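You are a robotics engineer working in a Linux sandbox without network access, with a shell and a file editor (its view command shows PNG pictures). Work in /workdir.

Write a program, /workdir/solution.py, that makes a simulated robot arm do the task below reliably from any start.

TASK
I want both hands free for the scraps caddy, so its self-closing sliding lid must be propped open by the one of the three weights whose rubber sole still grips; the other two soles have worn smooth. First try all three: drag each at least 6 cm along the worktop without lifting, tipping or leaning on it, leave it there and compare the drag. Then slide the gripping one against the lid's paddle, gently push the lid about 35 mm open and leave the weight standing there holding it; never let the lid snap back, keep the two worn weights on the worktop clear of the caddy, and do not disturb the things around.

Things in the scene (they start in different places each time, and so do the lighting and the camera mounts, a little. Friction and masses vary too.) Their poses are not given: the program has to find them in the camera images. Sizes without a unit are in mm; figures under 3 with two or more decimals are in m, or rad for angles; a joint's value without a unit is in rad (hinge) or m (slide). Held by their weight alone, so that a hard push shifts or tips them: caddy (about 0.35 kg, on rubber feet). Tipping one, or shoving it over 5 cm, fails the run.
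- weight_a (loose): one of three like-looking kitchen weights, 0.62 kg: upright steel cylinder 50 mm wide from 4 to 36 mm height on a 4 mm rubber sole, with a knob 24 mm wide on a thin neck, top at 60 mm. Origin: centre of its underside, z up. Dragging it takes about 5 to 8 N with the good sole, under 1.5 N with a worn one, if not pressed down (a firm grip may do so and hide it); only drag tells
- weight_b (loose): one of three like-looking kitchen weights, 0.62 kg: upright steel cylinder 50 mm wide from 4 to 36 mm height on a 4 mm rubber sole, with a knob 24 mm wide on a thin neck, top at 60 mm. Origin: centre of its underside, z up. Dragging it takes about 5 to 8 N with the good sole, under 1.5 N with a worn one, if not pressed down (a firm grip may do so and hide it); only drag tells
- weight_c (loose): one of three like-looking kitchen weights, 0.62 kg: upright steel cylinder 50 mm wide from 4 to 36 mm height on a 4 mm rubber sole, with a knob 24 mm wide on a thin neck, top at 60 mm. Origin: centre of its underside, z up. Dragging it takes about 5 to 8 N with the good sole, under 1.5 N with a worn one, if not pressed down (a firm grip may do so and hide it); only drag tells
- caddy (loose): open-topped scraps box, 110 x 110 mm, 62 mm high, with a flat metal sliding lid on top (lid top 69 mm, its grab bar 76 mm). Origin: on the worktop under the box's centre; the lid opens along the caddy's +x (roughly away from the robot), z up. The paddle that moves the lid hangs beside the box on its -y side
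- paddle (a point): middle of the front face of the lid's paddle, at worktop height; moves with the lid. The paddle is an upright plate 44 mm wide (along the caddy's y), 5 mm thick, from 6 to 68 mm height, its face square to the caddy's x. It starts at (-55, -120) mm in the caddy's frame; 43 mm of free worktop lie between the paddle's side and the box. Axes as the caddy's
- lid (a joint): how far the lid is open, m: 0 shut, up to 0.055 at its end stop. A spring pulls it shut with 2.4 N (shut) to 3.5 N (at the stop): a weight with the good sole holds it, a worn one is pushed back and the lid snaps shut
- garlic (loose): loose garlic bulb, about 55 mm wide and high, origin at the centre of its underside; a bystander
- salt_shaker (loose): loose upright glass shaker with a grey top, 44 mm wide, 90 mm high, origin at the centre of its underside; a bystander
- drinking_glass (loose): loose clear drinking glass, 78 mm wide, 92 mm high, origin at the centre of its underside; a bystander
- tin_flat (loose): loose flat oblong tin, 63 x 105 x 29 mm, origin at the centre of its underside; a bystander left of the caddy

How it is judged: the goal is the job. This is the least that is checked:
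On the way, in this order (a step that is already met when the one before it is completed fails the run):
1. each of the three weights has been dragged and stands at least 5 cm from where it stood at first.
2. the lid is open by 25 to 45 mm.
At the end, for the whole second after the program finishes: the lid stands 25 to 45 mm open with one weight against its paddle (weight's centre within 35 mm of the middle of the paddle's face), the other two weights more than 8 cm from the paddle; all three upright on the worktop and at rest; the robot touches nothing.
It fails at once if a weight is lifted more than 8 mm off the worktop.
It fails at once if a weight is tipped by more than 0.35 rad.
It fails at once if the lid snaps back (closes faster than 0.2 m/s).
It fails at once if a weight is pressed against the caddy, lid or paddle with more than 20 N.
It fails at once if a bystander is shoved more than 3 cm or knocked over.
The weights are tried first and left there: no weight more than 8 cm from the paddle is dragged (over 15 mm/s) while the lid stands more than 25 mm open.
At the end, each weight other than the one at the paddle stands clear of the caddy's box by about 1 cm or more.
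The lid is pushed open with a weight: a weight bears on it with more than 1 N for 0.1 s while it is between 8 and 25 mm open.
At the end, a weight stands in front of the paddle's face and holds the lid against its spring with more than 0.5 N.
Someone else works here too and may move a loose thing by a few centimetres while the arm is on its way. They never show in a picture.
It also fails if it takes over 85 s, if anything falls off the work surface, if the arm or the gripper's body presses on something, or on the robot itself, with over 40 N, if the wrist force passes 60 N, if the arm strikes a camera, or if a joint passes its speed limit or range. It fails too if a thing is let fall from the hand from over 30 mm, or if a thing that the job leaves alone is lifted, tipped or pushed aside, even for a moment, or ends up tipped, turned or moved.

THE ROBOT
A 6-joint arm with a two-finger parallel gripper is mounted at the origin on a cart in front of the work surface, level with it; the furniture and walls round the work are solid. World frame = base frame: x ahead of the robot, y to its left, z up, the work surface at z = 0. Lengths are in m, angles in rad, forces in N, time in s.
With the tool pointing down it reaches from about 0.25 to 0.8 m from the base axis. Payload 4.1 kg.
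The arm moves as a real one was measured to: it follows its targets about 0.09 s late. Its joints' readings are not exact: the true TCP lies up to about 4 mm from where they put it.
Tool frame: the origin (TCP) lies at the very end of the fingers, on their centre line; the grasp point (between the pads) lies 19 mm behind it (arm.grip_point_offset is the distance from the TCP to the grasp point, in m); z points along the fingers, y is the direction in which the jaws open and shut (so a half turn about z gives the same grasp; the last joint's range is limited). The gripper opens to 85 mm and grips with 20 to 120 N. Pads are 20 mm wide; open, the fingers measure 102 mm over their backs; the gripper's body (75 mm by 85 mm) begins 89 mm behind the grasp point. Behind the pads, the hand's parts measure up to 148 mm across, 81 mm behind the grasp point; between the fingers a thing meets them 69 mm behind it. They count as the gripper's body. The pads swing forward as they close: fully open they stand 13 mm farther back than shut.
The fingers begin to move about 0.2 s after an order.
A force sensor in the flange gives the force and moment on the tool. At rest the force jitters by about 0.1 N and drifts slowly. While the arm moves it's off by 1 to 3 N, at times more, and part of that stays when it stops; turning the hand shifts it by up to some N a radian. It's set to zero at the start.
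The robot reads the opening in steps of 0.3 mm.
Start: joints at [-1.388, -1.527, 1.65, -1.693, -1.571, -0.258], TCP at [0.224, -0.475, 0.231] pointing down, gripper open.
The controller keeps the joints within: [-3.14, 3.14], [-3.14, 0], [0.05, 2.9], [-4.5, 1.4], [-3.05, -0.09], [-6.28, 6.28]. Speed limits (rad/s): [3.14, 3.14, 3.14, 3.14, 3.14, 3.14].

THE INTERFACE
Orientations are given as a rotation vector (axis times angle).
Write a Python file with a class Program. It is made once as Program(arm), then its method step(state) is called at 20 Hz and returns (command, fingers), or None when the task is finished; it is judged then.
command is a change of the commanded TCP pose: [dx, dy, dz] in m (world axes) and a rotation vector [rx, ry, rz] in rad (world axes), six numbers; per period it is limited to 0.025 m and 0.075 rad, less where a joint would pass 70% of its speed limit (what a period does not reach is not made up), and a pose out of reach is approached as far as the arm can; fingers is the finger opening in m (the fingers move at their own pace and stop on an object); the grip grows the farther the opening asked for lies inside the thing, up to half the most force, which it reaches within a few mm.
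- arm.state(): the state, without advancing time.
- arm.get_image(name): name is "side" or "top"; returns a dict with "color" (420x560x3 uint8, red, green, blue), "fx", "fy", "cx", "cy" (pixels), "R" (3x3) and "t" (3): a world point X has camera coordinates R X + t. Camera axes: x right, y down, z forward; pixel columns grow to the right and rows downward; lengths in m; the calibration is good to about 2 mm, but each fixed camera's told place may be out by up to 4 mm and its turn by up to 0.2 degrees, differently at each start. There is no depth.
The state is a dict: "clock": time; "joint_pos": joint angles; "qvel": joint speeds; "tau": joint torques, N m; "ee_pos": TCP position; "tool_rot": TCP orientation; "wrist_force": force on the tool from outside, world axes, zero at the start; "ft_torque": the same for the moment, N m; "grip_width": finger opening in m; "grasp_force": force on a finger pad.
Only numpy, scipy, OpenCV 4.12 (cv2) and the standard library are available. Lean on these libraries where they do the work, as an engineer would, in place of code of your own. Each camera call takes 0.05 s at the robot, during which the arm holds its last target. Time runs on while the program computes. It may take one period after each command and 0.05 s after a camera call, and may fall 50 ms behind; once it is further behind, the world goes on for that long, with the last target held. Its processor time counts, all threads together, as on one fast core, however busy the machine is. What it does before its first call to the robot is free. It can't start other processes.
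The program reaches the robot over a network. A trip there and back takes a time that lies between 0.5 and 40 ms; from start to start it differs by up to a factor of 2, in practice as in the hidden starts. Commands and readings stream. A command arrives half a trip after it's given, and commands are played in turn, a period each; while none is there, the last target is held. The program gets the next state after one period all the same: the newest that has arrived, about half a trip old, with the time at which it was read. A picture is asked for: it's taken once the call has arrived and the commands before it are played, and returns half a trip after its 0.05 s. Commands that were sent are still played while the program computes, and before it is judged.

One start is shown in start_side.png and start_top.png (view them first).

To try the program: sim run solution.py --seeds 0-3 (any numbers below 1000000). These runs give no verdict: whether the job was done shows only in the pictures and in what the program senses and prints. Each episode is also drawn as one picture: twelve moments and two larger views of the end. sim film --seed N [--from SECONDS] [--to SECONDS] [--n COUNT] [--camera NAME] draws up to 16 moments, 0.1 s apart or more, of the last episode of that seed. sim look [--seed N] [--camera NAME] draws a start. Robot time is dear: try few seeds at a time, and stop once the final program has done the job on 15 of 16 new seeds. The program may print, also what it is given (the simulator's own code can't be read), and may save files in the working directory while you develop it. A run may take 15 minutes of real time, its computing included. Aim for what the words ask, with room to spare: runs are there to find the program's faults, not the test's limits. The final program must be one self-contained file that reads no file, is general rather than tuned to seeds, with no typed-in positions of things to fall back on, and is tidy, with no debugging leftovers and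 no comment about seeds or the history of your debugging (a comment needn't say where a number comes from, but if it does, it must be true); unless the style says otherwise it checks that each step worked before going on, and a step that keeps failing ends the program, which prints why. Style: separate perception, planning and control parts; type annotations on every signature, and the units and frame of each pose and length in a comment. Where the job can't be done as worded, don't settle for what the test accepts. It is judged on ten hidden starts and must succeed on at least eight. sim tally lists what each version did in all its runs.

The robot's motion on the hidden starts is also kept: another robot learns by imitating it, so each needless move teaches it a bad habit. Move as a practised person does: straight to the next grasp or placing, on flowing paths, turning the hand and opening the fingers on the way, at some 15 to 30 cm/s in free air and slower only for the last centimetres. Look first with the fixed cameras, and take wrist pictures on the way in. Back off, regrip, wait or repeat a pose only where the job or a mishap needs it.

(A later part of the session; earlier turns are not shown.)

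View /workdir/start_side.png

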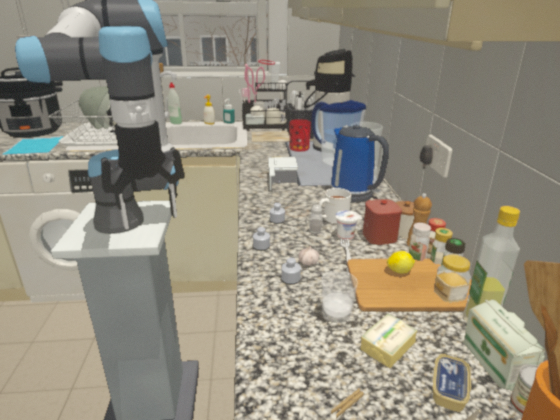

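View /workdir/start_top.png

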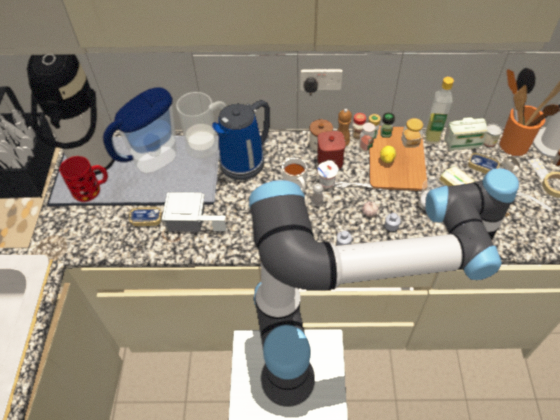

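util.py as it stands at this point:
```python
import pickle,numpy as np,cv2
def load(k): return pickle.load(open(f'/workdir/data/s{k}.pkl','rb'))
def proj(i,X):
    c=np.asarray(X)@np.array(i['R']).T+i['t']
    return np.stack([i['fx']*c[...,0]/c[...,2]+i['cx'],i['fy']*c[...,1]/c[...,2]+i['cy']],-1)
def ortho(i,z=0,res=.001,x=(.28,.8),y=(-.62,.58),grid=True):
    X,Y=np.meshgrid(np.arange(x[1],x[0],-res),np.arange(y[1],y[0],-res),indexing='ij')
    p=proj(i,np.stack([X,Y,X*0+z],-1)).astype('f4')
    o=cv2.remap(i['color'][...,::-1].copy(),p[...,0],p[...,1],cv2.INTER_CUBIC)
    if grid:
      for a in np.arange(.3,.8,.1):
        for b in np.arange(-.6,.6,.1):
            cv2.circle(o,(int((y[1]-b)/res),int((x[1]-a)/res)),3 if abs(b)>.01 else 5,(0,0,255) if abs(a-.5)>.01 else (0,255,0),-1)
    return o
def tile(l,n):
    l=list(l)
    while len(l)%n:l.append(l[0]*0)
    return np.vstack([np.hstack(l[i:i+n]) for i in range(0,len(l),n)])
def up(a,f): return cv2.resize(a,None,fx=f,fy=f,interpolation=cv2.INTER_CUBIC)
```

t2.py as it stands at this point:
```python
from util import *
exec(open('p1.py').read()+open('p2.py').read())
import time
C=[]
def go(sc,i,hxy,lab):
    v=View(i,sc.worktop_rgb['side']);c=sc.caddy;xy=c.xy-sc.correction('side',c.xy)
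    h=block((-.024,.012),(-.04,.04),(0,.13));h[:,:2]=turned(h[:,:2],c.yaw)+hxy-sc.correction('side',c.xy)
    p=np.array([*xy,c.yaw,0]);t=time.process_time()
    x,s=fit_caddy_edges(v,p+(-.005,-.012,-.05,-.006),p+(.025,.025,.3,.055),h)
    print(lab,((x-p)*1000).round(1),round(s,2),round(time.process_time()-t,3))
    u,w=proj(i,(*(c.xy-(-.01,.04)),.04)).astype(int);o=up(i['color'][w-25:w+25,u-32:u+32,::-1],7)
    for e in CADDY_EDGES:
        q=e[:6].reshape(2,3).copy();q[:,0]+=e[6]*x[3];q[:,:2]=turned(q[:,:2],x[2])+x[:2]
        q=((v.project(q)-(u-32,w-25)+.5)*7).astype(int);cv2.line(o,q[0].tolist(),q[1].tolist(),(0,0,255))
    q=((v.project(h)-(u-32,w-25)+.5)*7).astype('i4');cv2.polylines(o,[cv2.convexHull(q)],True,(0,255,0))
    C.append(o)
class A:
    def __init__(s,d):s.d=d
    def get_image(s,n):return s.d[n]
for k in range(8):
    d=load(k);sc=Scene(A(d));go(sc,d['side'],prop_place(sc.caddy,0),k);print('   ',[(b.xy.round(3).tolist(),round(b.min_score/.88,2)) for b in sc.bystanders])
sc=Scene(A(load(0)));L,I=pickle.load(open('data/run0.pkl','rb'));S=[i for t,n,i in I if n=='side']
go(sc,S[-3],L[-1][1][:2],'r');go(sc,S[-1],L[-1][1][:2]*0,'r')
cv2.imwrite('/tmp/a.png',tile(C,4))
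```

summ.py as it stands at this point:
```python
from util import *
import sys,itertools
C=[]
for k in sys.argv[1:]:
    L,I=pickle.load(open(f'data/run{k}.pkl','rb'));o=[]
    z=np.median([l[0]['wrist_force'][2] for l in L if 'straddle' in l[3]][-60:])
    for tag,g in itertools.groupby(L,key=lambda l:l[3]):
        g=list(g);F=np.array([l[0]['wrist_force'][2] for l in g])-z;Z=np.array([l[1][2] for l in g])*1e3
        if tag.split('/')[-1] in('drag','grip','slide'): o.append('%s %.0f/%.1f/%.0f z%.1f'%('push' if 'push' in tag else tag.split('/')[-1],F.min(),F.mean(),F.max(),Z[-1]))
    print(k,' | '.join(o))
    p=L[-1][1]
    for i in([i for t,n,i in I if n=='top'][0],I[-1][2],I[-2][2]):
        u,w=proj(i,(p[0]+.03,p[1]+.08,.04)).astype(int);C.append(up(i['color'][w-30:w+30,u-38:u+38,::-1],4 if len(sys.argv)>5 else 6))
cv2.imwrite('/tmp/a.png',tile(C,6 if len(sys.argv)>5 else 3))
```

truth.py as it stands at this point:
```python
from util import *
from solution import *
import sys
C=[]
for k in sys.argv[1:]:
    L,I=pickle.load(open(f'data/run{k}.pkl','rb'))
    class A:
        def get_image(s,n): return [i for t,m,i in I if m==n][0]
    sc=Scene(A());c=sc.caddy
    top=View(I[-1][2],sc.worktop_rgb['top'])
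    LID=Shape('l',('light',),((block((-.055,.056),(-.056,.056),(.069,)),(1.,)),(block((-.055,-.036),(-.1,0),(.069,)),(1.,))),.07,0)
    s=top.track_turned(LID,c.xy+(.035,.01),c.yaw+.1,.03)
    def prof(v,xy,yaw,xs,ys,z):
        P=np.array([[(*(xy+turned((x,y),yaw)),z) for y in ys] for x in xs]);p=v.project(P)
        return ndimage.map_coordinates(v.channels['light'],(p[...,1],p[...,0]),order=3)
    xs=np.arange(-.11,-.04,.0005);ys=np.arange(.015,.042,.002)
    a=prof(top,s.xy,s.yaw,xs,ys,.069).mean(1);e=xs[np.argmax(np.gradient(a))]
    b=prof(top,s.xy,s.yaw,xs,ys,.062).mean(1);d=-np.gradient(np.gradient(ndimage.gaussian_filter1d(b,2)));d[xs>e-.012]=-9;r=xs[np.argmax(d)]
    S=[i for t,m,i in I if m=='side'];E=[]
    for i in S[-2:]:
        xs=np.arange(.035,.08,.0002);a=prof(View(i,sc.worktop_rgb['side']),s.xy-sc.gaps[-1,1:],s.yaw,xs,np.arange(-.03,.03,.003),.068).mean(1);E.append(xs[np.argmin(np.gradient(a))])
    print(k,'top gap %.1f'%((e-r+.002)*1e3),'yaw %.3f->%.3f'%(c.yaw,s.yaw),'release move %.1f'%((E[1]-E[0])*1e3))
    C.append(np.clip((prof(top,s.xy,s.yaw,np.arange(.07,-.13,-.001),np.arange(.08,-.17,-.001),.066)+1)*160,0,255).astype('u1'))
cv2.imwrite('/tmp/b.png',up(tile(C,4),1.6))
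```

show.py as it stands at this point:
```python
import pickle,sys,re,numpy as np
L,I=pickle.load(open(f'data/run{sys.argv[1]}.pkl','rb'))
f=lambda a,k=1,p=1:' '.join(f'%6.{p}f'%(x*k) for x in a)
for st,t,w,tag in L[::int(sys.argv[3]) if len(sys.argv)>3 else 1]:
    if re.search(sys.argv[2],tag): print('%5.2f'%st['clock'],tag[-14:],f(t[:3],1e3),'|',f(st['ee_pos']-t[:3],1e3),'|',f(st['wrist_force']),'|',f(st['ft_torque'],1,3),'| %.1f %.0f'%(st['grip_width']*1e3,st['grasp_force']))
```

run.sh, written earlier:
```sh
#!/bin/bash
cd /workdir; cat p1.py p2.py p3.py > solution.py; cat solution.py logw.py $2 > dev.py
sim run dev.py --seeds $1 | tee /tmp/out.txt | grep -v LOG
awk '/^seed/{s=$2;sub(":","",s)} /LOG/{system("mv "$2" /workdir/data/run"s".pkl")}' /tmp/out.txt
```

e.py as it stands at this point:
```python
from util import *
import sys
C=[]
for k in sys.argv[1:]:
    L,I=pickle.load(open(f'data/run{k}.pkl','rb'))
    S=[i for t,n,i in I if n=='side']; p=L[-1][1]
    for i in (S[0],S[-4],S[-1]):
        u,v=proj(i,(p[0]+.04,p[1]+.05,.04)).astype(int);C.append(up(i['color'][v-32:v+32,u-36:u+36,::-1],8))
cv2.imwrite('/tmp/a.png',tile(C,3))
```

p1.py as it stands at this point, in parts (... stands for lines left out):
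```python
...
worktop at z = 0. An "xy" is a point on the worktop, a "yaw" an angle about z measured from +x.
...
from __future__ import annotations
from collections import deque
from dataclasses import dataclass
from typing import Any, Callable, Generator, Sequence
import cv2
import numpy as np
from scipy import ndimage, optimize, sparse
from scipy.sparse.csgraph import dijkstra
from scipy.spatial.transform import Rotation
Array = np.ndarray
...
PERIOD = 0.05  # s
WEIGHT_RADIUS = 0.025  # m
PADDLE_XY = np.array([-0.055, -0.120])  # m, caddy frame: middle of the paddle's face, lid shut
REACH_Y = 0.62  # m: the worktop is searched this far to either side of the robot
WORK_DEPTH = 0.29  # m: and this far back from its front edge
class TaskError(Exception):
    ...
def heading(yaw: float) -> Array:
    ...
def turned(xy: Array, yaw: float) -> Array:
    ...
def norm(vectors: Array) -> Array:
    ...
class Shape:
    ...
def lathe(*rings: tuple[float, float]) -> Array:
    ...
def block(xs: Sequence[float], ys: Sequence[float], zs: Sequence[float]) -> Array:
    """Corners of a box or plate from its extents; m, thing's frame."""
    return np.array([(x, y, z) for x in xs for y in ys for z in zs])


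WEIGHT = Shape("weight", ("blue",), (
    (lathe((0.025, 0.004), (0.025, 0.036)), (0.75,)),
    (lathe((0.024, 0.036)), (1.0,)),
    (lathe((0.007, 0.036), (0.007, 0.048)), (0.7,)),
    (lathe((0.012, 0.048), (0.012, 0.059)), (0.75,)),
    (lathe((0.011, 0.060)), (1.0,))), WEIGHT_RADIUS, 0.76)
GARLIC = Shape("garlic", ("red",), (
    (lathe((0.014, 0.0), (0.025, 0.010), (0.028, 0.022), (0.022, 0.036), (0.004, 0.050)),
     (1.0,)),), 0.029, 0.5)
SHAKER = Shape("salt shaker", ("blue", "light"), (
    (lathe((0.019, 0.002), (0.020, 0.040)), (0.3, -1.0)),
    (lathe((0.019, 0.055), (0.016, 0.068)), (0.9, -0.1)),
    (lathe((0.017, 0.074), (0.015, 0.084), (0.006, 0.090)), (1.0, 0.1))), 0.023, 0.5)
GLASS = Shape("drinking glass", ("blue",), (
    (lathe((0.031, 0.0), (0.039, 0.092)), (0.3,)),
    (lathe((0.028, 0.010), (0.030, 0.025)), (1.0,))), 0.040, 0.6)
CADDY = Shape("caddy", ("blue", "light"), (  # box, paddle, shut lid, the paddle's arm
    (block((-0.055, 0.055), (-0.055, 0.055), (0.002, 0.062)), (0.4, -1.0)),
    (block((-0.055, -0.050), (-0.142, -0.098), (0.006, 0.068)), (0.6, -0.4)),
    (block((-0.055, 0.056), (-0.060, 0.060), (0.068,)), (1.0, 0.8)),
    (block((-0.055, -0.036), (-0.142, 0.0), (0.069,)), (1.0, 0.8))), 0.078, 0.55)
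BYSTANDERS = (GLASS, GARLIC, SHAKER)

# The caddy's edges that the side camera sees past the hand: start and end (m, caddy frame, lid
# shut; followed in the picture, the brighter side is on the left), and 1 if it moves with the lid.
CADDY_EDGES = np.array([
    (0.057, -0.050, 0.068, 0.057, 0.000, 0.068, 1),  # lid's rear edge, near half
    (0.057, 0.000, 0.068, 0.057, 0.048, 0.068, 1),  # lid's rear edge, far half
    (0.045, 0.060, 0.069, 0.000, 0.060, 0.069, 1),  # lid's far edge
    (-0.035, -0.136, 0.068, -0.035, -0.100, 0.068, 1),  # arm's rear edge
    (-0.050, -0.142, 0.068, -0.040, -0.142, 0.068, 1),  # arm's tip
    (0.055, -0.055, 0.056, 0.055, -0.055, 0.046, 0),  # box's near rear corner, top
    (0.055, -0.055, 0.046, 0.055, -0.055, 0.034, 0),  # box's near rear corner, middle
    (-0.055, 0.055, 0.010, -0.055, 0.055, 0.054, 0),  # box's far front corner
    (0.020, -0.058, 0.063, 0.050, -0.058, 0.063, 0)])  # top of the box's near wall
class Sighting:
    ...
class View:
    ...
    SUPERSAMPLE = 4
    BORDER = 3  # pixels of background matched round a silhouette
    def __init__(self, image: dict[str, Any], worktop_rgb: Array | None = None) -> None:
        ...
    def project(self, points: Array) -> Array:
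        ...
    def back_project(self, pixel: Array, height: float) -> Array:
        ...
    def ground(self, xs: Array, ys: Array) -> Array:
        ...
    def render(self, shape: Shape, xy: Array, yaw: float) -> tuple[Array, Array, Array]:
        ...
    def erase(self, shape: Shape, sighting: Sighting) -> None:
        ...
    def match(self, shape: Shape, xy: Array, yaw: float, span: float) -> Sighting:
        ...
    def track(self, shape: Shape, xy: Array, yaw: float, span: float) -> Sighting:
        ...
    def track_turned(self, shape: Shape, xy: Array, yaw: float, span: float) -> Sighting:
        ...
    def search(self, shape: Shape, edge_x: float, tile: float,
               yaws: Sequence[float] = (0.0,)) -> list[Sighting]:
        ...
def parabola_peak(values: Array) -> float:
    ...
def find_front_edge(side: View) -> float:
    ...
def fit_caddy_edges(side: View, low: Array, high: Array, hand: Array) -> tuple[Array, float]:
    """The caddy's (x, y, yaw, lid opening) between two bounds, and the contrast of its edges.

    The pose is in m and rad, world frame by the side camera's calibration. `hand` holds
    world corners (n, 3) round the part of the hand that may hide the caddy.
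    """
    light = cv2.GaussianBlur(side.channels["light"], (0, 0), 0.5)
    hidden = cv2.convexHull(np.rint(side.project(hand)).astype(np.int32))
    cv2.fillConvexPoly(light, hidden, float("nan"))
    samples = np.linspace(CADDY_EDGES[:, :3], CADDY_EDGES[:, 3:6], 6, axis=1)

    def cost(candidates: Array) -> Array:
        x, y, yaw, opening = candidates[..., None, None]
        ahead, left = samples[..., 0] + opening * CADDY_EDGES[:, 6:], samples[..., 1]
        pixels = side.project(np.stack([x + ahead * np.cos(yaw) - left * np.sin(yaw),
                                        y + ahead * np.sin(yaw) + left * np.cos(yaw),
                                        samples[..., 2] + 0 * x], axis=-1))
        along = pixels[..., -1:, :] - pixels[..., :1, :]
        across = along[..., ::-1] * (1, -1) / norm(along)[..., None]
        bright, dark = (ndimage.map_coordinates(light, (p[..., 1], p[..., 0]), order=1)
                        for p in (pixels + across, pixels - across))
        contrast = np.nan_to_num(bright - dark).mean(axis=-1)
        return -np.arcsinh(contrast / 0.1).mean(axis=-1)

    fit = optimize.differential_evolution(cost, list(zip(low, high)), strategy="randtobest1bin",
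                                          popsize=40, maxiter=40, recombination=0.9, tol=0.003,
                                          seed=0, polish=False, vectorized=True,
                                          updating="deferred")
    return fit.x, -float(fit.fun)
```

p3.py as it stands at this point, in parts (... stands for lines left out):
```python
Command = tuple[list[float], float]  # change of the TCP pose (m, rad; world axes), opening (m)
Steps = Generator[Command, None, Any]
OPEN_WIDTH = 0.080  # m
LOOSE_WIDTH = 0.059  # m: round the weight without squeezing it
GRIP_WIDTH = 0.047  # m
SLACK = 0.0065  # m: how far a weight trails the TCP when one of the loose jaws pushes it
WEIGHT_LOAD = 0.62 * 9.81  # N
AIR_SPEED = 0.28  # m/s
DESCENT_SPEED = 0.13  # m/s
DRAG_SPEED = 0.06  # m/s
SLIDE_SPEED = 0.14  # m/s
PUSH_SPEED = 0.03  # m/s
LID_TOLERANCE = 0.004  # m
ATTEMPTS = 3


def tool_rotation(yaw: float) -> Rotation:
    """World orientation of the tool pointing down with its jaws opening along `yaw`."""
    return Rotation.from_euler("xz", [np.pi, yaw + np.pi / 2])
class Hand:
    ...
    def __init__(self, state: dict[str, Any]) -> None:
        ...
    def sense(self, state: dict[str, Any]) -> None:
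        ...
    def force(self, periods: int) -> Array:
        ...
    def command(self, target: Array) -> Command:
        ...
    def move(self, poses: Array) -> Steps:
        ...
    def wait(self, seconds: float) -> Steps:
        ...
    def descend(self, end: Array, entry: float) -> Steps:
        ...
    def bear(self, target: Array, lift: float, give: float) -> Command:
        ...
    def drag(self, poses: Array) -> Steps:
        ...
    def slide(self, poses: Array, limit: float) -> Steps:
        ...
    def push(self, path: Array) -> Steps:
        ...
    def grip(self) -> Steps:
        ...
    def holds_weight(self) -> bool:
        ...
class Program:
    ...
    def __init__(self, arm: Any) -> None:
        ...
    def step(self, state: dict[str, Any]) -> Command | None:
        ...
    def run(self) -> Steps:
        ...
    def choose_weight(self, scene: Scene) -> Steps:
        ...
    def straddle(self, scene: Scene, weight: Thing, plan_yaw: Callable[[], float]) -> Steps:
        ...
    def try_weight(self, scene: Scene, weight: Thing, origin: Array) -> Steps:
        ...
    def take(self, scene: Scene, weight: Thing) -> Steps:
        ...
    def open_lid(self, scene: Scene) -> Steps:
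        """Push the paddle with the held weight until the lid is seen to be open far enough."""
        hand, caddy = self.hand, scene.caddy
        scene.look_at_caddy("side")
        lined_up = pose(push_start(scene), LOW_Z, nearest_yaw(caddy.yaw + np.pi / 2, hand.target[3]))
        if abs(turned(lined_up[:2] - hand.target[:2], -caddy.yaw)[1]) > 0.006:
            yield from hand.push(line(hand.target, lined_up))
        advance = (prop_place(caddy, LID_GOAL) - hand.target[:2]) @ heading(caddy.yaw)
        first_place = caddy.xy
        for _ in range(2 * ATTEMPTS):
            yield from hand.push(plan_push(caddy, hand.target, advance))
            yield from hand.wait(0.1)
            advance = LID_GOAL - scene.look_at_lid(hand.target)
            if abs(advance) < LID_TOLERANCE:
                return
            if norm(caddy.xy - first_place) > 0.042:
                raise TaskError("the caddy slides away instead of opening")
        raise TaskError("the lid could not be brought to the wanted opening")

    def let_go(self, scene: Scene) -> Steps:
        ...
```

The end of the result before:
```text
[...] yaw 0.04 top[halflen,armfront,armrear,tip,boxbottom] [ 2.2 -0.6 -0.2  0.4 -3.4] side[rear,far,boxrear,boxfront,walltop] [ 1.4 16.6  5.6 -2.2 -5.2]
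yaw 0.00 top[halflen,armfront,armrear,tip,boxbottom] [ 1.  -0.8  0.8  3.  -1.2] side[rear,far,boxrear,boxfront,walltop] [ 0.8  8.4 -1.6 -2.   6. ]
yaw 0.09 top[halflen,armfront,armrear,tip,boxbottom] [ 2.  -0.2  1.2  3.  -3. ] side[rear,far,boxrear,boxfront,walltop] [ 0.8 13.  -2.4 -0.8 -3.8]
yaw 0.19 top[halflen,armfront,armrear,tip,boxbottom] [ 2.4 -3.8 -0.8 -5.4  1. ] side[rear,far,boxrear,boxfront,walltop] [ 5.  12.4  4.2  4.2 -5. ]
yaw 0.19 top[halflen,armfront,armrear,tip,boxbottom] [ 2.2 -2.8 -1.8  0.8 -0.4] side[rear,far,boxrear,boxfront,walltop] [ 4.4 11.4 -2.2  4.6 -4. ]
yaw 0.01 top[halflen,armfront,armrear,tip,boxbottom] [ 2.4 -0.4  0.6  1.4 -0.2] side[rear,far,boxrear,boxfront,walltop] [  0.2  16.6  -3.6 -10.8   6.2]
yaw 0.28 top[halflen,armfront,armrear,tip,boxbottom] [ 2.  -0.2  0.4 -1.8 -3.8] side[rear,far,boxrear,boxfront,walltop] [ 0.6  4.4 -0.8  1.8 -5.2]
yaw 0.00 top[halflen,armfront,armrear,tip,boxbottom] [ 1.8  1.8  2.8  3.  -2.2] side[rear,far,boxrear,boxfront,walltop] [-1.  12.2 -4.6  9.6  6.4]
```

```bash
cd /workdir; cat > t3.py <<'E'
from util import *
exec(open('p1.py').read()+open('p2.py').read())
import sys
C=[]
class A:
    def __init__(s,d):s.d=d
    def get_image(s,n):return s.d[n]
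for k in sys.argv[1:]:
    L,I=pickle.load(open(f'data/run{k}.pkl','rb'));a=A({'side':I[0][2],'top':I[1][2]});sc=Scene(a);c=sc.caddy
    t0=[l[0]['clock'] for l in L if 'open_lid' in l[3]][0];out=[]
    for t,n,i in I[2:]:
        a.d[n]=i
        if (n=='top' and t<t0) or t==t0: sc.look_at_caddy(n)
        if n!='side' or t<=t0: continue
        h=[l[1] for l in L if l[0]['clock']<t][-1];o=sc.look_at_lid(h);out.append('%.1f (%.3f)'%(o*1e3,c.yaw))
        v=View(i);u,w=proj(i,(*(c.xy-(-.015,.04)),.04)).astype(int);im=up(i['color'][w-25:w+25,u-32:u+32,::-1],7)
        for e in CADDY_EDGES:
            q=e[:6].reshape(2,3).copy();q[:,0]+=e[6]*o;q[:,:2]=turned(q[:,:2],c.yaw)+c.xy-sc.correction('side',c.xy)
            q=((v.project(q)-(u-32,w-25)+.5)*7).astype(int);cv2.line(im,q[0].tolist(),q[1].tolist(),(0,0,255))
        cv2.putText(im,k+' '+out[-1],(5,20),0,.7,(0,0,0),2);C.append(im)
    print(k,out)
cv2.imwrite('/tmp/a.png',tile(C,4))
E
python3 t3.py 0 1 2 3
```

View /tmp/a.png

```text
0 ['17.3 (0.254)', '34.0 (0.287)', '33.4 (0.272)']
1 ['29.4 (0.166)', '35.2 (0.167)', '30.9 (0.197)']
2 ['2.8 (0.224)', '34.0 (0.228)', '28.3 (0.259)']
3 ['31.4 (0.004)', '30.3 (0.007)']
```

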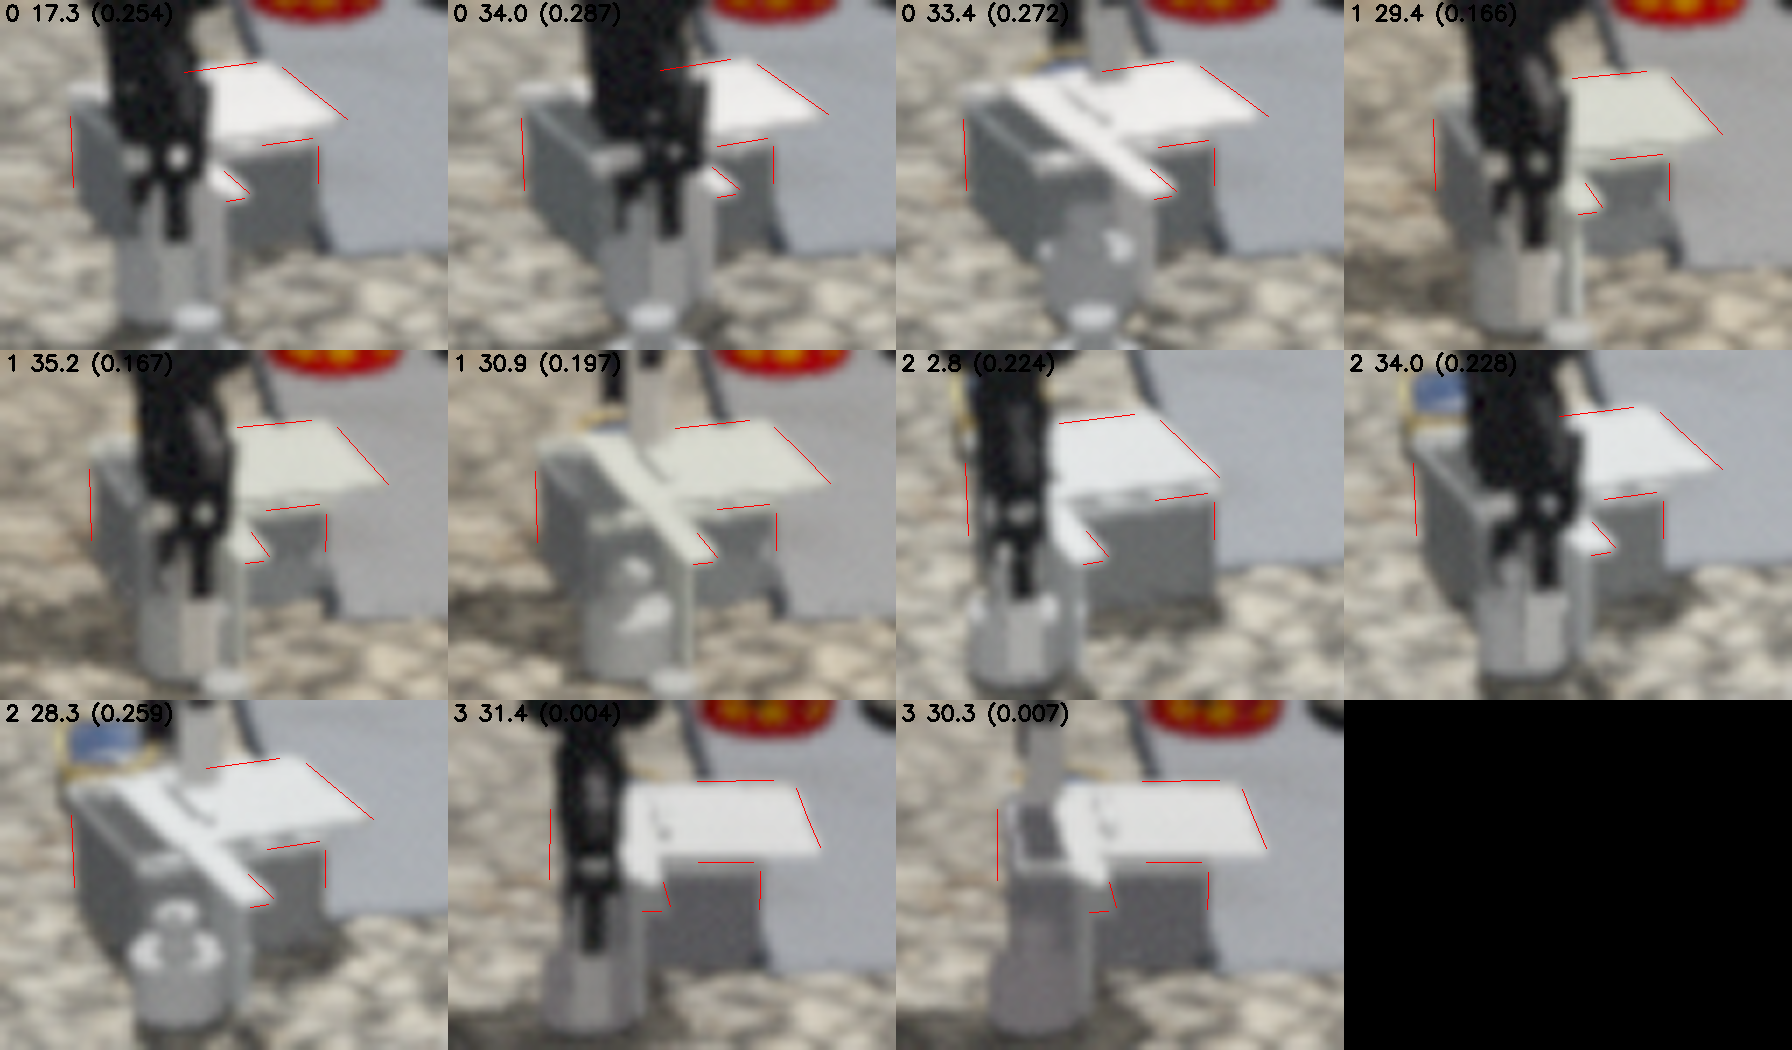

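```bash
cd /workdir; python3 - <<'E'
s=open('p1.py').read()
s=s.replace('''0.054, 0),  # box's far front corner
    (0.020, -0.058, 0.063, 0.050, -0.058, 0.063, 0)])  # top of the box's near wall''','''0.054, 0)])  # box's far front corner''')
s=s.replace("(0.045, 0.060, 0.069, 0.000, 0.060, 0.069, 1)","(0.048, 0.063, 0.069, 0.015, 0.063, 0.069, 1)").replace("maxiter=40, recombination=0.9, tol=0.003","maxiter=50, recombination=0.9, tol=0.001")
open('p1.py','w').write(s)
s=open('p3.py').read()
s=s.replace("LID_TOLERANCE = 0.004  # m","LID_TOLERANCE = 0.003  # m\nLID_SETTLE = 0.003  # m: the lid comes back about this far as the weight is let go")
s=s.replace("        advance = (prop_place(caddy, LID_GOAL)","        goal = LID_GOAL + LID_SETTLE\n        advance = (prop_place(caddy, goal)").replace("advance = LID_GOAL - scene","advance = goal - scene")
open('p3.py','w').write(s)
E
python3 t3.py 0 1 2 3; python3 t2.py | grep -v '^ '; ./run.sh 10-15;  python3 summ.py {10..15}; python3 truth.py {10..15}
```

View /tmp/a.png

```text
0 ['16.8 (0.261)', '33.5 (0.288)', '32.9 (0.269)']
1 ['28.9 (0.173)', '34.3 (0.174)', '31.1 (0.194)']
2 ['2.4 (0.221)', '32.9 (0.230)', '27.6 (0.262)']
3 ['31.6 (0.007)', '31.6 (0.004)']
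0 [ 1.6  2.3 -9.7 -0.2] 1.67 0.04
1 [  2.1  -1.3 -23.5  -0. ] 1.46 0.046
2 [ 7.   6.8 -7.5 -6. ] 1.64 0.058
3 [-0.8  4.7 -8.5  1.2] 1.64 0.047
4 [ 0.3  5.7 -3.8  1.2] 1.69 0.045
5 [  9.4   1.3 -31.1  -4.9] 1.76 0.045
6 [  1.9   2.6 -27.4   1.8] 1.6 0.05
7 [ 1.   3.6 -3.1 -0. ] 1.69 0.044
r [  5.9   1.7 116.2  16.6] 1.5 0.089
r [ 5.8  1.1 96.2 32.2] 1.82 0.051
seed 10: ran (27.2 s, 0.38 s of it while the program computed)
  peaks (forces smoothed over 0.04 s; joint_speed as a share of its limit): {'wrist_N': 14.76, 'joint_speed': 0.25}
  printed:
    Drag 2.5 N over 79 mm, bearing down -0.6 N.
    Drag 4.7 N over 75 mm, bearing down -0.4 N.
    Drag 2.3 N over 78 mm, bearing down 0.0 N.
      W [[524, 38], [513, -120], [506, -301]] B [[554, -501], [616, -263], [620, -113]] C [554, 317, -20] gap 28 edge 56
      23.5 lid 24.6 shift [1, 6] 87 hand in caddy [25, -7]
      24.5 lid 37.7 shift [-1, 0] 20 hand in caddy [38, -4]
      25.8 lid 36.0 shift [1, 0] 0 hand in caddy [37, -4]
    Done: the weight holds the lid 36 mm open.
seed 11: ran (10.06 s, 0.39 s of it while the program computed)
  peaks (forces smoothed over 0.04 s; joint_speed as a share of its limit): {'wrist_N': 15.06, 'joint_speed': 0.23}
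  printed:
    Stopped: the fingers could not be brought down round a weight.
seed 12: ran (27.29 s, 0.4 s of it while the program computed)
  peaks (forces smoothed over 0.04 s; joint_speed as a share of its limit): {'wrist_N': 10.97, 'joint_speed': 0.54}
  printed:
    Drag 2.4 N over 75 mm, bearing down -0.1 N.
    Drag 4.3 N over 74 mm, bearing down -0.4 N.
    Drag 1.9 N over 75 mm, bearing down -0.5 N.
      W [[516, -78], [490, -412], [509, -259]] B [[611, -488], [623, -279], [623, -99]] C [549, 293, 45] gap 27 edge 52
      23.5 lid 20.9 shift [-2, 7] 140 hand in caddy [22, -5]
      24.6 lid 37.6 shift [3, 2] -43 hand in caddy [40, -9]
      25.9 lid 37.6 shift [-1, 0] 0 hand in caddy [41, -9]
    Done: the weight holds the lid 38 mm open.
seed 13: ran (29.71 s, 0.39 s of it while the program computed)
  peaks (forces smoothed over 0.04 s; joint_speed as a share of its limit): {'wrist_N': 11.04, 'joint_speed': 0.45}; upsets: ['weight_a was moved 32 mm at 2.0 s']
  printed:
      2.9 look () MOVED weight [513, -1] [-18, -29]
    Drag 2.1 N over 75 mm, bearing down -0.3 N.
    Drag 3.5 N over 75 mm, bearing down -0.6 N.
    Drag 2.5 N over 76 mm, bearing down 0.6 N.
      W [[434, -343], [528, -97], [521, -184]] B [[619, -518], [578, -267], [621, -100]] C [557, 333, 76] gap 17 edge 58
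      27.0 lid 36.2 shift [-1, 1] 41 hand in caddy [34, -5]
      28.3 lid 33.6 shift [2, 1] -26 hand in caddy [35, -6]
    Done: the weight holds the lid 34 mm open.
seed 14: ran (26.84 s, 0.38 s of it while the program computed)
  peaks (forces smoothed over 0.04 s; joint_speed as a share of its limit): {'wrist_N': 18.06, 'joint_speed': 0.36}
  printed:
    Drag 4.6 N over 77 mm, bearing down 0.0 N.
      10.1 look () MOVED salt shaker [603, -117] [1, 8]
    Drag 2.8 N over 78 mm, bearing down 0.4 N.
    Drag 2.4 N over 74 mm, bearing down 0.2 N.
      W [[529, 45], [509, -107], [452, -415]] B [[518, -476], [626, -276], [603, -117]] C [553, 305, 94] gap 55 edge 71
      23.4 lid 31.3 shift [-1, 5] 26 hand in caddy [35, -9]
      24.2 lid 38.2 shift [0, -1] 0 hand in caddy [42, -7]
      25.4 lid 36.2 shift [0, 0] 5 hand in caddy [41, -7]
    Done: the weight holds the lid 36 mm open.
seed 15: ran (26.29 s, 0.38 s of it while the program computed)
  peaks (forces smoothed over 0.04 s; joint_speed as a share of its limit): {'wrist_N': 8.0, 'joint_speed': 0.32}
  printed:
    Drag 1.5 N over 75 mm, bearing down -0.2 N.
    Drag 2.3 N over 75 mm, bearing down -0.3 N.
    Drag 4.9 N over 75 mm, bearing down 0.2 N.
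      W [[528, -246], [527, -82], [442, -441]] B [[540, -472], [624, -271], [614, -99]] C [552, 283, 93] gap 29 edge 60
      22.6 lid 25.3 shift [2, 6] 53 hand in caddy [29, -8]
      23.6 lid 37.3 shift [0, 2] 5 hand in caddy [40, -8]
      24.8 lid 35.9 shift [0, 1] 13 hand in caddy [39, -8]
    Done: the weight holds the lid 36 mm open.
seed 10 drawn, picture: /workdir/pics/film_21_10.png
seed 11 drawn, picture: /workdir/pics/film_21_11.png
seed 12 drawn, picture: /workdir/pics/film_21_12.png
seed 13 drawn, picture: /workdir/pics/film_21_13.png
seed 14 drawn, picture: /workdir/pics/film_21_14.png
seed 15 drawn, picture: /workdir/pics/film_21_15.png
6 run
10 drag -2/-0.7/2 z6.8 | drag -2/-0.3/1 z6.8 | drag -1/-0.4/1 z6.9 | grip -1/3.6/11 z8.1 | slide -5/-1.1/2 z9.0 | push -4/-2.6/2 z9.3 | push -6/-4.0/-2 z9.3
11 
12 drag -1/-0.1/1 z7.0 | drag -1/0.2/7 z7.0 | drag -1/-0.1/3 z6.9 | grip 0/2.3/9 z7.9 | slide -5/-1.5/1 z8.8 | push -5/-2.8/1 z9.0 | push -6/-4.1/-2 z8.9
13 drag -2/-0.2/1 z7.0 | drag -2/-0.1/9 z7.2 | drag -2/-0.1/1 z7.1 | grip -0/2.0/10 z7.8 | slide -5/-2.5/1 z8.3 | push -6/-2.5/5 z8.6
14 drag -1/0.0/3 z7.0 | drag -1/0.2/2 z7.1 | drag -1/0.1/1 z7.0 | grip 4/8.1/13 z8.8 | slide -2/0.4/4 z9.7 | push -4/-1.4/10 z10.3 | push -6/-4.6/-2 z10.2
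15 drag -2/-0.3/1 z7.1 | drag -2/-0.0/5 z6.9 | drag -1/0.4/4 z7.0 | grip -1/1.4/8 z7.8 | slide -5/-1.9/1 z8.8 | push -5/-2.9/2 z9.1 | push -6/-4.7/-2 z9.0
10 top gap 29.0 yaw -0.020->0.098 release move -2.6
11 top gap 15.0 yaw 0.120->0.186 release move -0.2
12 top gap 29.0 yaw 0.045->0.166 release move -0.6
13 top gap 28.5 yaw 0.076->0.117 release move -2.6
14 top gap 31.5 yaw 0.094->0.171 release move -3.4
15 top gap 27.0 yaw 0.093->0.153 release move -1.8
```

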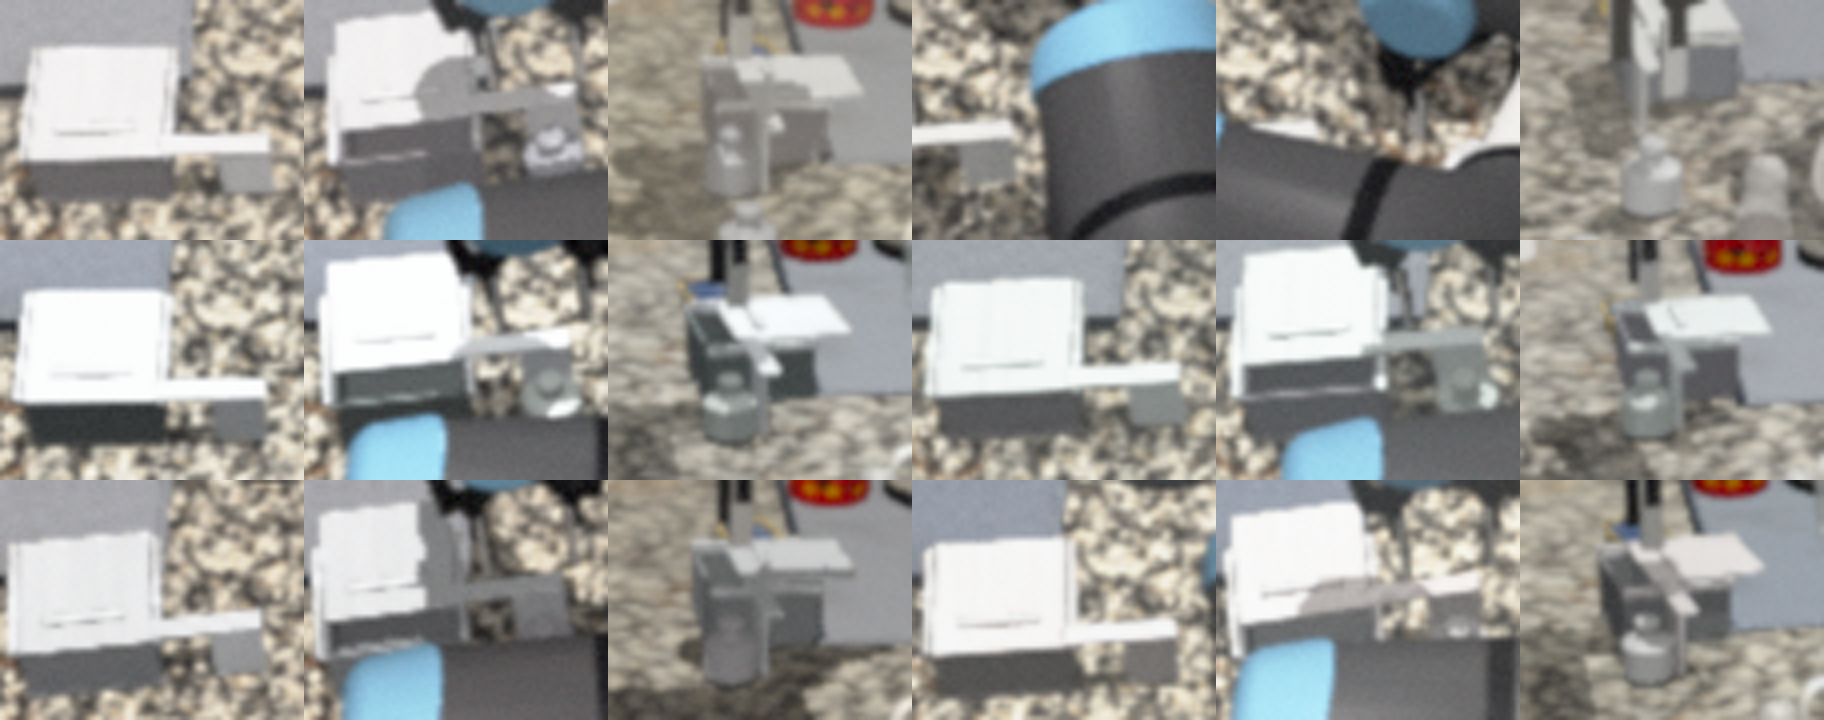

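```bash
cd /workdir; python3 show.py 11 'descend' 1 | head -28; python3 show.py 14 'grip' 1; python3 show.py 13 'try_weight/(drag|wait|straddle/desc)' 1 | sed -n 72,100p;  cat > tq.py <<'E'
import pickle,sys,itertools,numpy as np
for k in sys.argv[1:]:
    L,I=pickle.load(open(f'data/run{k}.pkl','rb'));G=[(t,list(g)) for t,g in itertools.groupby(L,key=lambda l:l[3])];o=[]
    for j,(t,g) in enumerate(G):
        if t.endswith('/drag'):
            d=g[-1][1][:2]-g[0][1][:2];d/=np.linalg.norm(d);m=lambda g,n:np.mean([l[0][n] for l in g],0)
            F=m(g[-12:],'wrist_force')-m(G[j+2][1][:2],'wrist_force');T=m(g[-12:],'ft_torque');T1=T-m(G[j+1][1][-2:],'ft_torque');T0=T-m(G[j-1][1][-12:],'ft_torque')
            o.append('F %.1f Fz %.1f T %.2f %.2f'%(-F[:2]@d,F[2],T0[0]*d[1]-T0[1]*d[0],T1[0]*d[1]-T1[1]*d[0]))
    print(k,' | '.join(o))
E
python3 tq.py 0 1 2 3 10 12 13 14 15
```

```text
 2.87 raddle/descend  512.9   -8.1   94.4 |   -1.9   -3.1   18.7 |    4.4    2.1    0.1 |  0.139 -0.092  0.004 | 80.0 0
 2.98 raddle/descend  512.9   -8.1   88.3 |   -0.5    0.0   12.5 |    2.9    2.2    0.9 |  0.021  0.029 -0.009 | 80.0 0
 3.03 raddle/descend  512.9   -8.1   82.2 |   -0.0    0.0   16.0 |    3.7    1.6    2.4 | -0.003 -0.007  0.005 | 80.0 0
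 3.08 raddle/descend  512.9   -8.1   76.1 |    0.2   -0.0   17.6 |    3.2    1.0    1.9 |  0.002 -0.003 -0.005 | 80.0 0
 3.13 raddle/descend  512.9   -8.1   69.9 |    0.1   -0.0   18.0 |    2.5    1.4    1.2 |  0.004  0.018  0.002 | 80.0 0
 3.18 raddle/descend  512.9   -8.1   63.8 |    0.1   -0.0   18.0 |    2.4    1.2    0.4 |  0.003  0.016 -0.009 | 80.0 0
 3.23 raddle/descend  512.9   -8.1   57.7 |    0.0   -0.0   18.0 |    3.2    0.3    0.2 | -0.009  0.015 -0.008 | 80.0 0
 3.28 raddle/descend  512.9   -8.1   51.6 |    0.0   -0.0   18.0 |    3.3    1.5    0.3 |  0.002  0.011 -0.009 | 80.0 0
 3.33 raddle/descend  512.9   -8.1   45.4 |    0.0   -0.0   18.0 |    4.2    1.7   -0.3 | -0.003  0.017 -0.010 | 80.0 0
 3.38 raddle/descend  512.9   -8.1   39.3 |    0.0   -0.0   18.0 |    2.6    2.2   -0.2 |  0.008  0.010  0.006 | 80.0 0
 3.43 raddle/descend  512.9   -8.1   33.2 |    0.0   -0.0   18.0 |    4.6    1.6    1.3 | -0.015  0.006  0.005 | 80.0 0
 3.48 raddle/descend  512.9   -8.1   27.1 |    0.0   -0.0   18.0 |    3.6    2.0    1.4 |  0.003  0.013 -0.016 | 80.0 0
 3.53 raddle/descend  512.9   -8.1   20.9 |    0.0   -0.0   18.0 |    3.3   -0.3    2.4 |  0.002  0.006 -0.005 | 80.0 0
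 3.58 raddle/descend  512.9   -8.1   15.0 |    0.0   -0.0   17.8 |    3.1    0.7    1.4 |  0.018  0.016 -0.004 | 80.0 0
 3.63 raddle/descend  512.9   -8.1   10.6 |    0.0   -0.0   16.1 |    3.4    2.8    0.7 | -0.012  0.011  0.005 | 80.0 0
 3.68 raddle/descend  513.0   -8.1    7.9 |    0.0   -0.0   12.8 |    2.5    2.5    1.1 | -0.004 -0.004 -0.003 | 80.0 0
 3.73 raddle/descend  513.0   -8.1    7.0 |   -0.1    0.0    8.2 |    3.0    2.5    0.1 | -0.001  0.002 -0.013 | 80.0 0
 3.78 raddle/descend  513.0   -8.1    7.0 |   -0.2    0.0    3.9 |    3.9    1.8   -0.3 |  0.009  0.000 -0.010 | 80.0 0
 3.83 raddle/descend  513.0   -8.1    7.0 |   -0.2    0.0    1.5 |    3.9    1.4   -0.4 | -0.008 -0.012 -0.005 | 76.6 0
 3.88 raddle/descend  513.0   -8.1   29.0 |   -0.1   -0.2  -21.6 |    5.5  -12.4    9.7 | -4.578 -0.677 -0.084 | 69.3 7
 3.93 e/descend/move  512.9   -8.1   35.3 |    0.8   -1.5  -27.1 |    8.0  -12.1    7.3 | -4.149 -1.408 -0.007 | 61.6 6
 3.98 e/descend/move  512.9   -8.1   41.5 |   -0.7   -0.5  -27.2 |    3.1    0.2   -5.2 | -0.615  0.064 -0.020 | 59.2 1
 4.03 e/descend/move  512.9   -8.1   47.8 |   -0.1   -0.3  -21.9 |    4.7   -0.6    1.0 | -0.546 -0.156 -0.020 | 59.2 1
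 4.08 e/descend/move  512.9   -8.1   54.1 |    0.3   -0.2  -19.3 |    3.6    0.2    0.9 |  0.011 -0.012 -0.006 | 59.2 0
 4.13 e/descend/move  512.9   -8.1   60.4 |    0.3   -0.1  -18.6 |    2.4    0.9   -1.4 | -0.007  0.033  0.008 | 62.6 0
 4.18 e/descend/move  512.9   -8.1   66.6 |    0.2   -0.1  -18.4 |    1.8    1.7   -1.3 |  0.011  0.040  0.001 | 69.9 0
 4.23 e/descend/move  512.9   -8.1   72.9 |    0.1   -0.0  -18.4 |    3.0    2.5   -0.6 |  0.003  0.025  0.009 | 77.3 0
 4.28 e/descend/move  512.9   -8.1   79.2 |    0.1   -0.0  -18.4 |    2.3    1.8   -1.9 |  0.001  0.010 -0.001 | 80.0 0
18.12 take/grip  529.4   44.9    7.1 |   -0.2   -0.0    0.2 |    1.5  -10.4    6.0 | -3.435  0.008 -0.066 | 69.3 5
18.18 take/grip  529.4   44.9    7.2 |    0.6   -1.4    0.4 |    2.0  -13.8    9.3 | -4.096 -0.268 -0.046 | 61.6 6
18.23 take/grip  529.4   44.9    7.4 |    0.7   -1.3    0.4 |    1.7  -10.5    7.4 | -3.253 -0.252 -0.046 | 59.2 5
18.27 take/grip  529.4   44.9    7.5 |    0.7   -1.3    0.3 |    1.7   -8.1    4.8 | -2.459 -0.337 -0.035 | 59.2 4
18.32 take/grip  529.4   44.9    7.5 |    0.7   -1.1    0.3 |    2.1   -7.9    3.4 | -2.361 -0.468  0.002 | 59.2 4
18.38 take/grip  529.4   44.9    7.7 |    0.8   -1.6    0.4 |    1.9  -16.2   10.4 | -4.641 -0.323 -0.060 | 55.7 7
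18.43 take/grip  529.4   44.9    7.8 |    0.9   -1.5    0.5 |    2.0  -10.1    7.7 | -3.248 -0.327 -0.043 | 53.2 5
18.48 take/grip  529.4   44.9    7.9 |    1.0   -1.6    0.5 |    1.8  -10.8    8.5 | -3.486 -0.263 -0.069 | 51.9 6
18.52 take/grip  529.4   44.9    8.1 |    1.0   -1.6    0.5 |    2.3   -9.8    8.1 | -3.207 -0.370 -0.040 | 50.8 5
18.57 take/grip  529.4   44.9    8.2 |    1.0   -1.6    0.5 |    1.8  -10.5    8.7 | -3.488 -0.287 -0.074 | 49.8 6
18.62 take/grip  529.4   44.9    8.4 |    1.0   -1.6    0.6 |    0.8  -11.2   11.2 | -3.598  0.192 -0.069 | 48.7 20
18.68 take/grip  529.4   44.9    8.6 |    1.0   -1.6    0.6 |   -0.5  -11.6   12.9 | -3.580  0.406 -0.059 | 47.7 35
18.73 take/grip  529.4   44.9    8.7 |    1.0   -1.6    0.6 |    2.5  -11.8    7.6 | -3.662 -0.427 -0.068 | 47.7 36
18.77 take/grip  529.4   44.9    8.8 |    0.9   -1.5    0.5 |    2.9   -8.7    5.4 | -2.874 -0.629 -0.036 | 47.7 35
 9.29 raddle/descend  446.1 -177.3   10.6 |    0.3    0.3   16.1 |    6.6   -3.3    0.3 | -0.028  0.003  0.231 | 80.0 0
 9.34 raddle/descend  446.1 -177.4    7.9 |    0.2    0.2   12.8 |    6.8   -3.4   -0.6 | -0.010 -0.007  0.239 | 80.0 0
 9.39 raddle/descend  446.1 -177.4    7.0 |    0.1    0.2    8.2 |    6.4   -2.9   -0.5 | -0.013 -0.027  0.216 | 80.0 0
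 9.44 raddle/descend  446.1 -177.4    7.0 |   -0.1    0.2    3.9 |    7.6   -2.1    0.2 | -0.024 -0.001  0.238 | 80.0 0
 9.49 raddle/descend  446.1 -177.4    7.0 |   -0.1    0.1    1.4 |    7.0   -2.7   -0.2 | -0.042 -0.009  0.221 | 76.6 0
 9.54 ry_weight/drag  447.1 -177.5    7.0 |   -1.1    0.2    0.3 |    7.6   -3.5   -0.1 | -0.038 -0.014  0.253 | 69.3 0
 9.59 ry_weight/drag  449.7 -177.7    7.0 |   -3.8    0.4   -0.0 |    7.4   -2.9    0.4 | -0.024  0.015  0.246 | 61.6 0
 9.64 ry_weight/drag  452.7 -177.9    7.0 |   -6.3    0.6   -0.1 |    7.0   -2.8    0.9 | -0.032  0.072  0.241 | 59.2 0
 9.69 ry_weight/drag  455.6 -178.2    7.0 |   -7.9    0.7   -0.1 |    7.1   -3.3    1.0 | -0.000  0.080  0.244 | 59.2 0
 9.74 ry_weight/drag  458.6 -178.4    7.1 |   -8.5    0.7   -0.1 |    7.2   -2.6    0.9 |  0.012  0.022  0.223 | 59.2 0
 9.79 ry_weight/drag  461.6 -178.7    7.3 |   -9.0    0.7   -0.3 |   -3.9   -1.3    9.4 |  0.367  3.433  0.187 | 59.2 5
 9.84 ry_weight/drag  464.5 -178.9    7.5 |   -9.5    0.7   -0.6 |   -1.4   -1.7    7.0 |  0.169  2.800  0.212 | 59.2 5
 9.89 ry_weight/drag  467.5 -179.2    7.5 |   -9.3    0.7   -0.5 |    2.8   -2.5    1.7 |  0.071  1.465  0.236 | 59.2 2
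 9.94 ry_weight/drag  470.4 -179.4    7.5 |   -9.2    0.8   -0.4 |    3.2   -2.3    0.1 |  0.084  1.110  0.209 | 59.2 2
 9.99 ry_weight/drag  473.4 -179.7    7.5 |   -9.2    0.8   -0.3 |    3.1   -2.4   -0.5 |  0.068  1.039  0.200 | 59.2 2
10.04 ry_weight/drag  476.3 -179.9    7.5 |   -9.2    0.8   -0.2 |    3.2   -2.1   -1.1 |  0.079  0.992  0.214 | 59.2 2
10.09 ry_weight/drag  479.3 -180.2    7.4 |   -9.2    0.8   -0.2 |    4.0   -2.2   -1.1 |  0.080  0.991  0.220 | 59.2 2
10.14 ry_weight/drag  482.2 -180.4    7.4 |   -9.2    0.8   -0.2 |    4.1   -3.2   -1.0 |  0.086  1.026  0.205 | 59.2 2
10.19 ry_weight/drag  485.2 -180.6    7.4 |   -9.2    0.8   -0.2 |    3.3   -1.9   -1.1 |  0.096  1.030  0.211 | 59.2 2
10.24 ry_weight/drag  488.2 -180.9    7.4 |   -9.2    0.8   -0.2 |    4.0   -2.1   -0.4 |  0.055  1.033  0.223 | 59.2 2
10.29 ry_weight/drag  491.1 -181.1    7.4 |   -9.2    0.8   -0.2 |    3.3   -2.0   -0.1 |  0.062  1.067  0.214 | 59.2 2
10.34 ry_weight/drag  494.1 -181.4    7.4 |   -9.2    0.8   -0.3 |    2.9   -2.6    0.0 |  0.061  1.070  0.226 | 59.2 2
10.39 ry_weight/drag  497.0 -181.6    7.4 |   -9.2    0.8   -0.3 |    3.4   -3.1   -0.1 |  0.071  1.068  0.211 | 59.2 2
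10.44 ry_weight/drag  500.0 -181.9    7.3 |   -9.2    0.8   -0.3 |    3.4   -2.2   -0.5 |  0.059  1.033  0.214 | 59.2 2
10.49 ry_weight/drag  502.9 -182.1    7.3 |   -9.2    0.8   -0.3 |    3.9   -3.3   -0.1 |  0.070  1.040  0.216 | 59.2 2
10.54 ry_weight/drag  505.9 -182.4    7.3 |   -9.2    0.8   -0.3 |    2.8   -2.5    0.2 |  0.059  1.032  0.217 | 59.2 2
10.59 ry_weight/drag  508.8 -182.6    7.3 |   -9.2    0.8   -0.3 |    3.7   -3.6   -0.3 |  0.079  1.045  0.216 | 59.2 2
10.64 ry_weight/drag  511.8 -182.8    7.3 |   -9.2    0.8   -0.3 |    4.0   -2.9   -0.8 |  0.074  1.022  0.231 | 59.2 2
10.69 ry_weight/drag  514.8 -183.1    7.3 |   -9.2    0.8   -0.3 |    3.9   -2.5   -0.4 |  0.074  1.005  0.233 | 59.2 2
0 F 2.4 Fz -0.4 T -0.63 -0.61 | F 4.8 Fz 0.7 T -1.40 -1.38 | F 2.4 Fz 0.8 T -0.69 -0.68
1 F 1.3 Fz -1.0 T -0.46 -0.45 | F 4.4 Fz 0.8 T -1.35 -1.34 | F 2.7 Fz 1.1 T -0.71 -0.72
2 F 3.9 Fz -0.4 T -1.34 -1.34 | F 1.6 Fz -0.6 T -0.61 -0.61 | F 2.1 Fz 1.0 T -0.65 -0.67
3 F 4.9 Fz 0.1 T -1.44 -1.45 | F 2.0 Fz 0.1 T -0.63 -0.63 | F 2.1 Fz 0.2 T -0.70 -0.69
10 F 2.4 Fz -0.4 T -0.54 -0.55 | F 4.6 Fz -0.3 T -1.31 -1.33 | F 2.4 Fz 0.4 T -0.58 -0.61
12 F 2.2 Fz 0.1 T -0.53 -0.57 | F 4.0 Fz -0.2 T -1.17 -1.19 | F 1.6 Fz -0.4 T -0.50 -0.54
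13 F 2.0 Fz 0.2 T -0.53 -0.53 | F 3.3 Fz -0.3 T -1.06 -1.05 | F 2.4 Fz 0.7 T -0.69 -0.69
14 F 4.2 Fz 0.6 T -1.39 -1.36 | F 2.6 Fz 0.6 T -0.71 -0.70 | F 2.1 Fz 0.7 T -0.70 -0.73
15 F 1.8 Fz -0.1 T -0.58 -0.58 | F 2.0 Fz 0.1 T -0.59 -0.61 | F 4.9 Fz 0.8 T -1.36 -1.38
```

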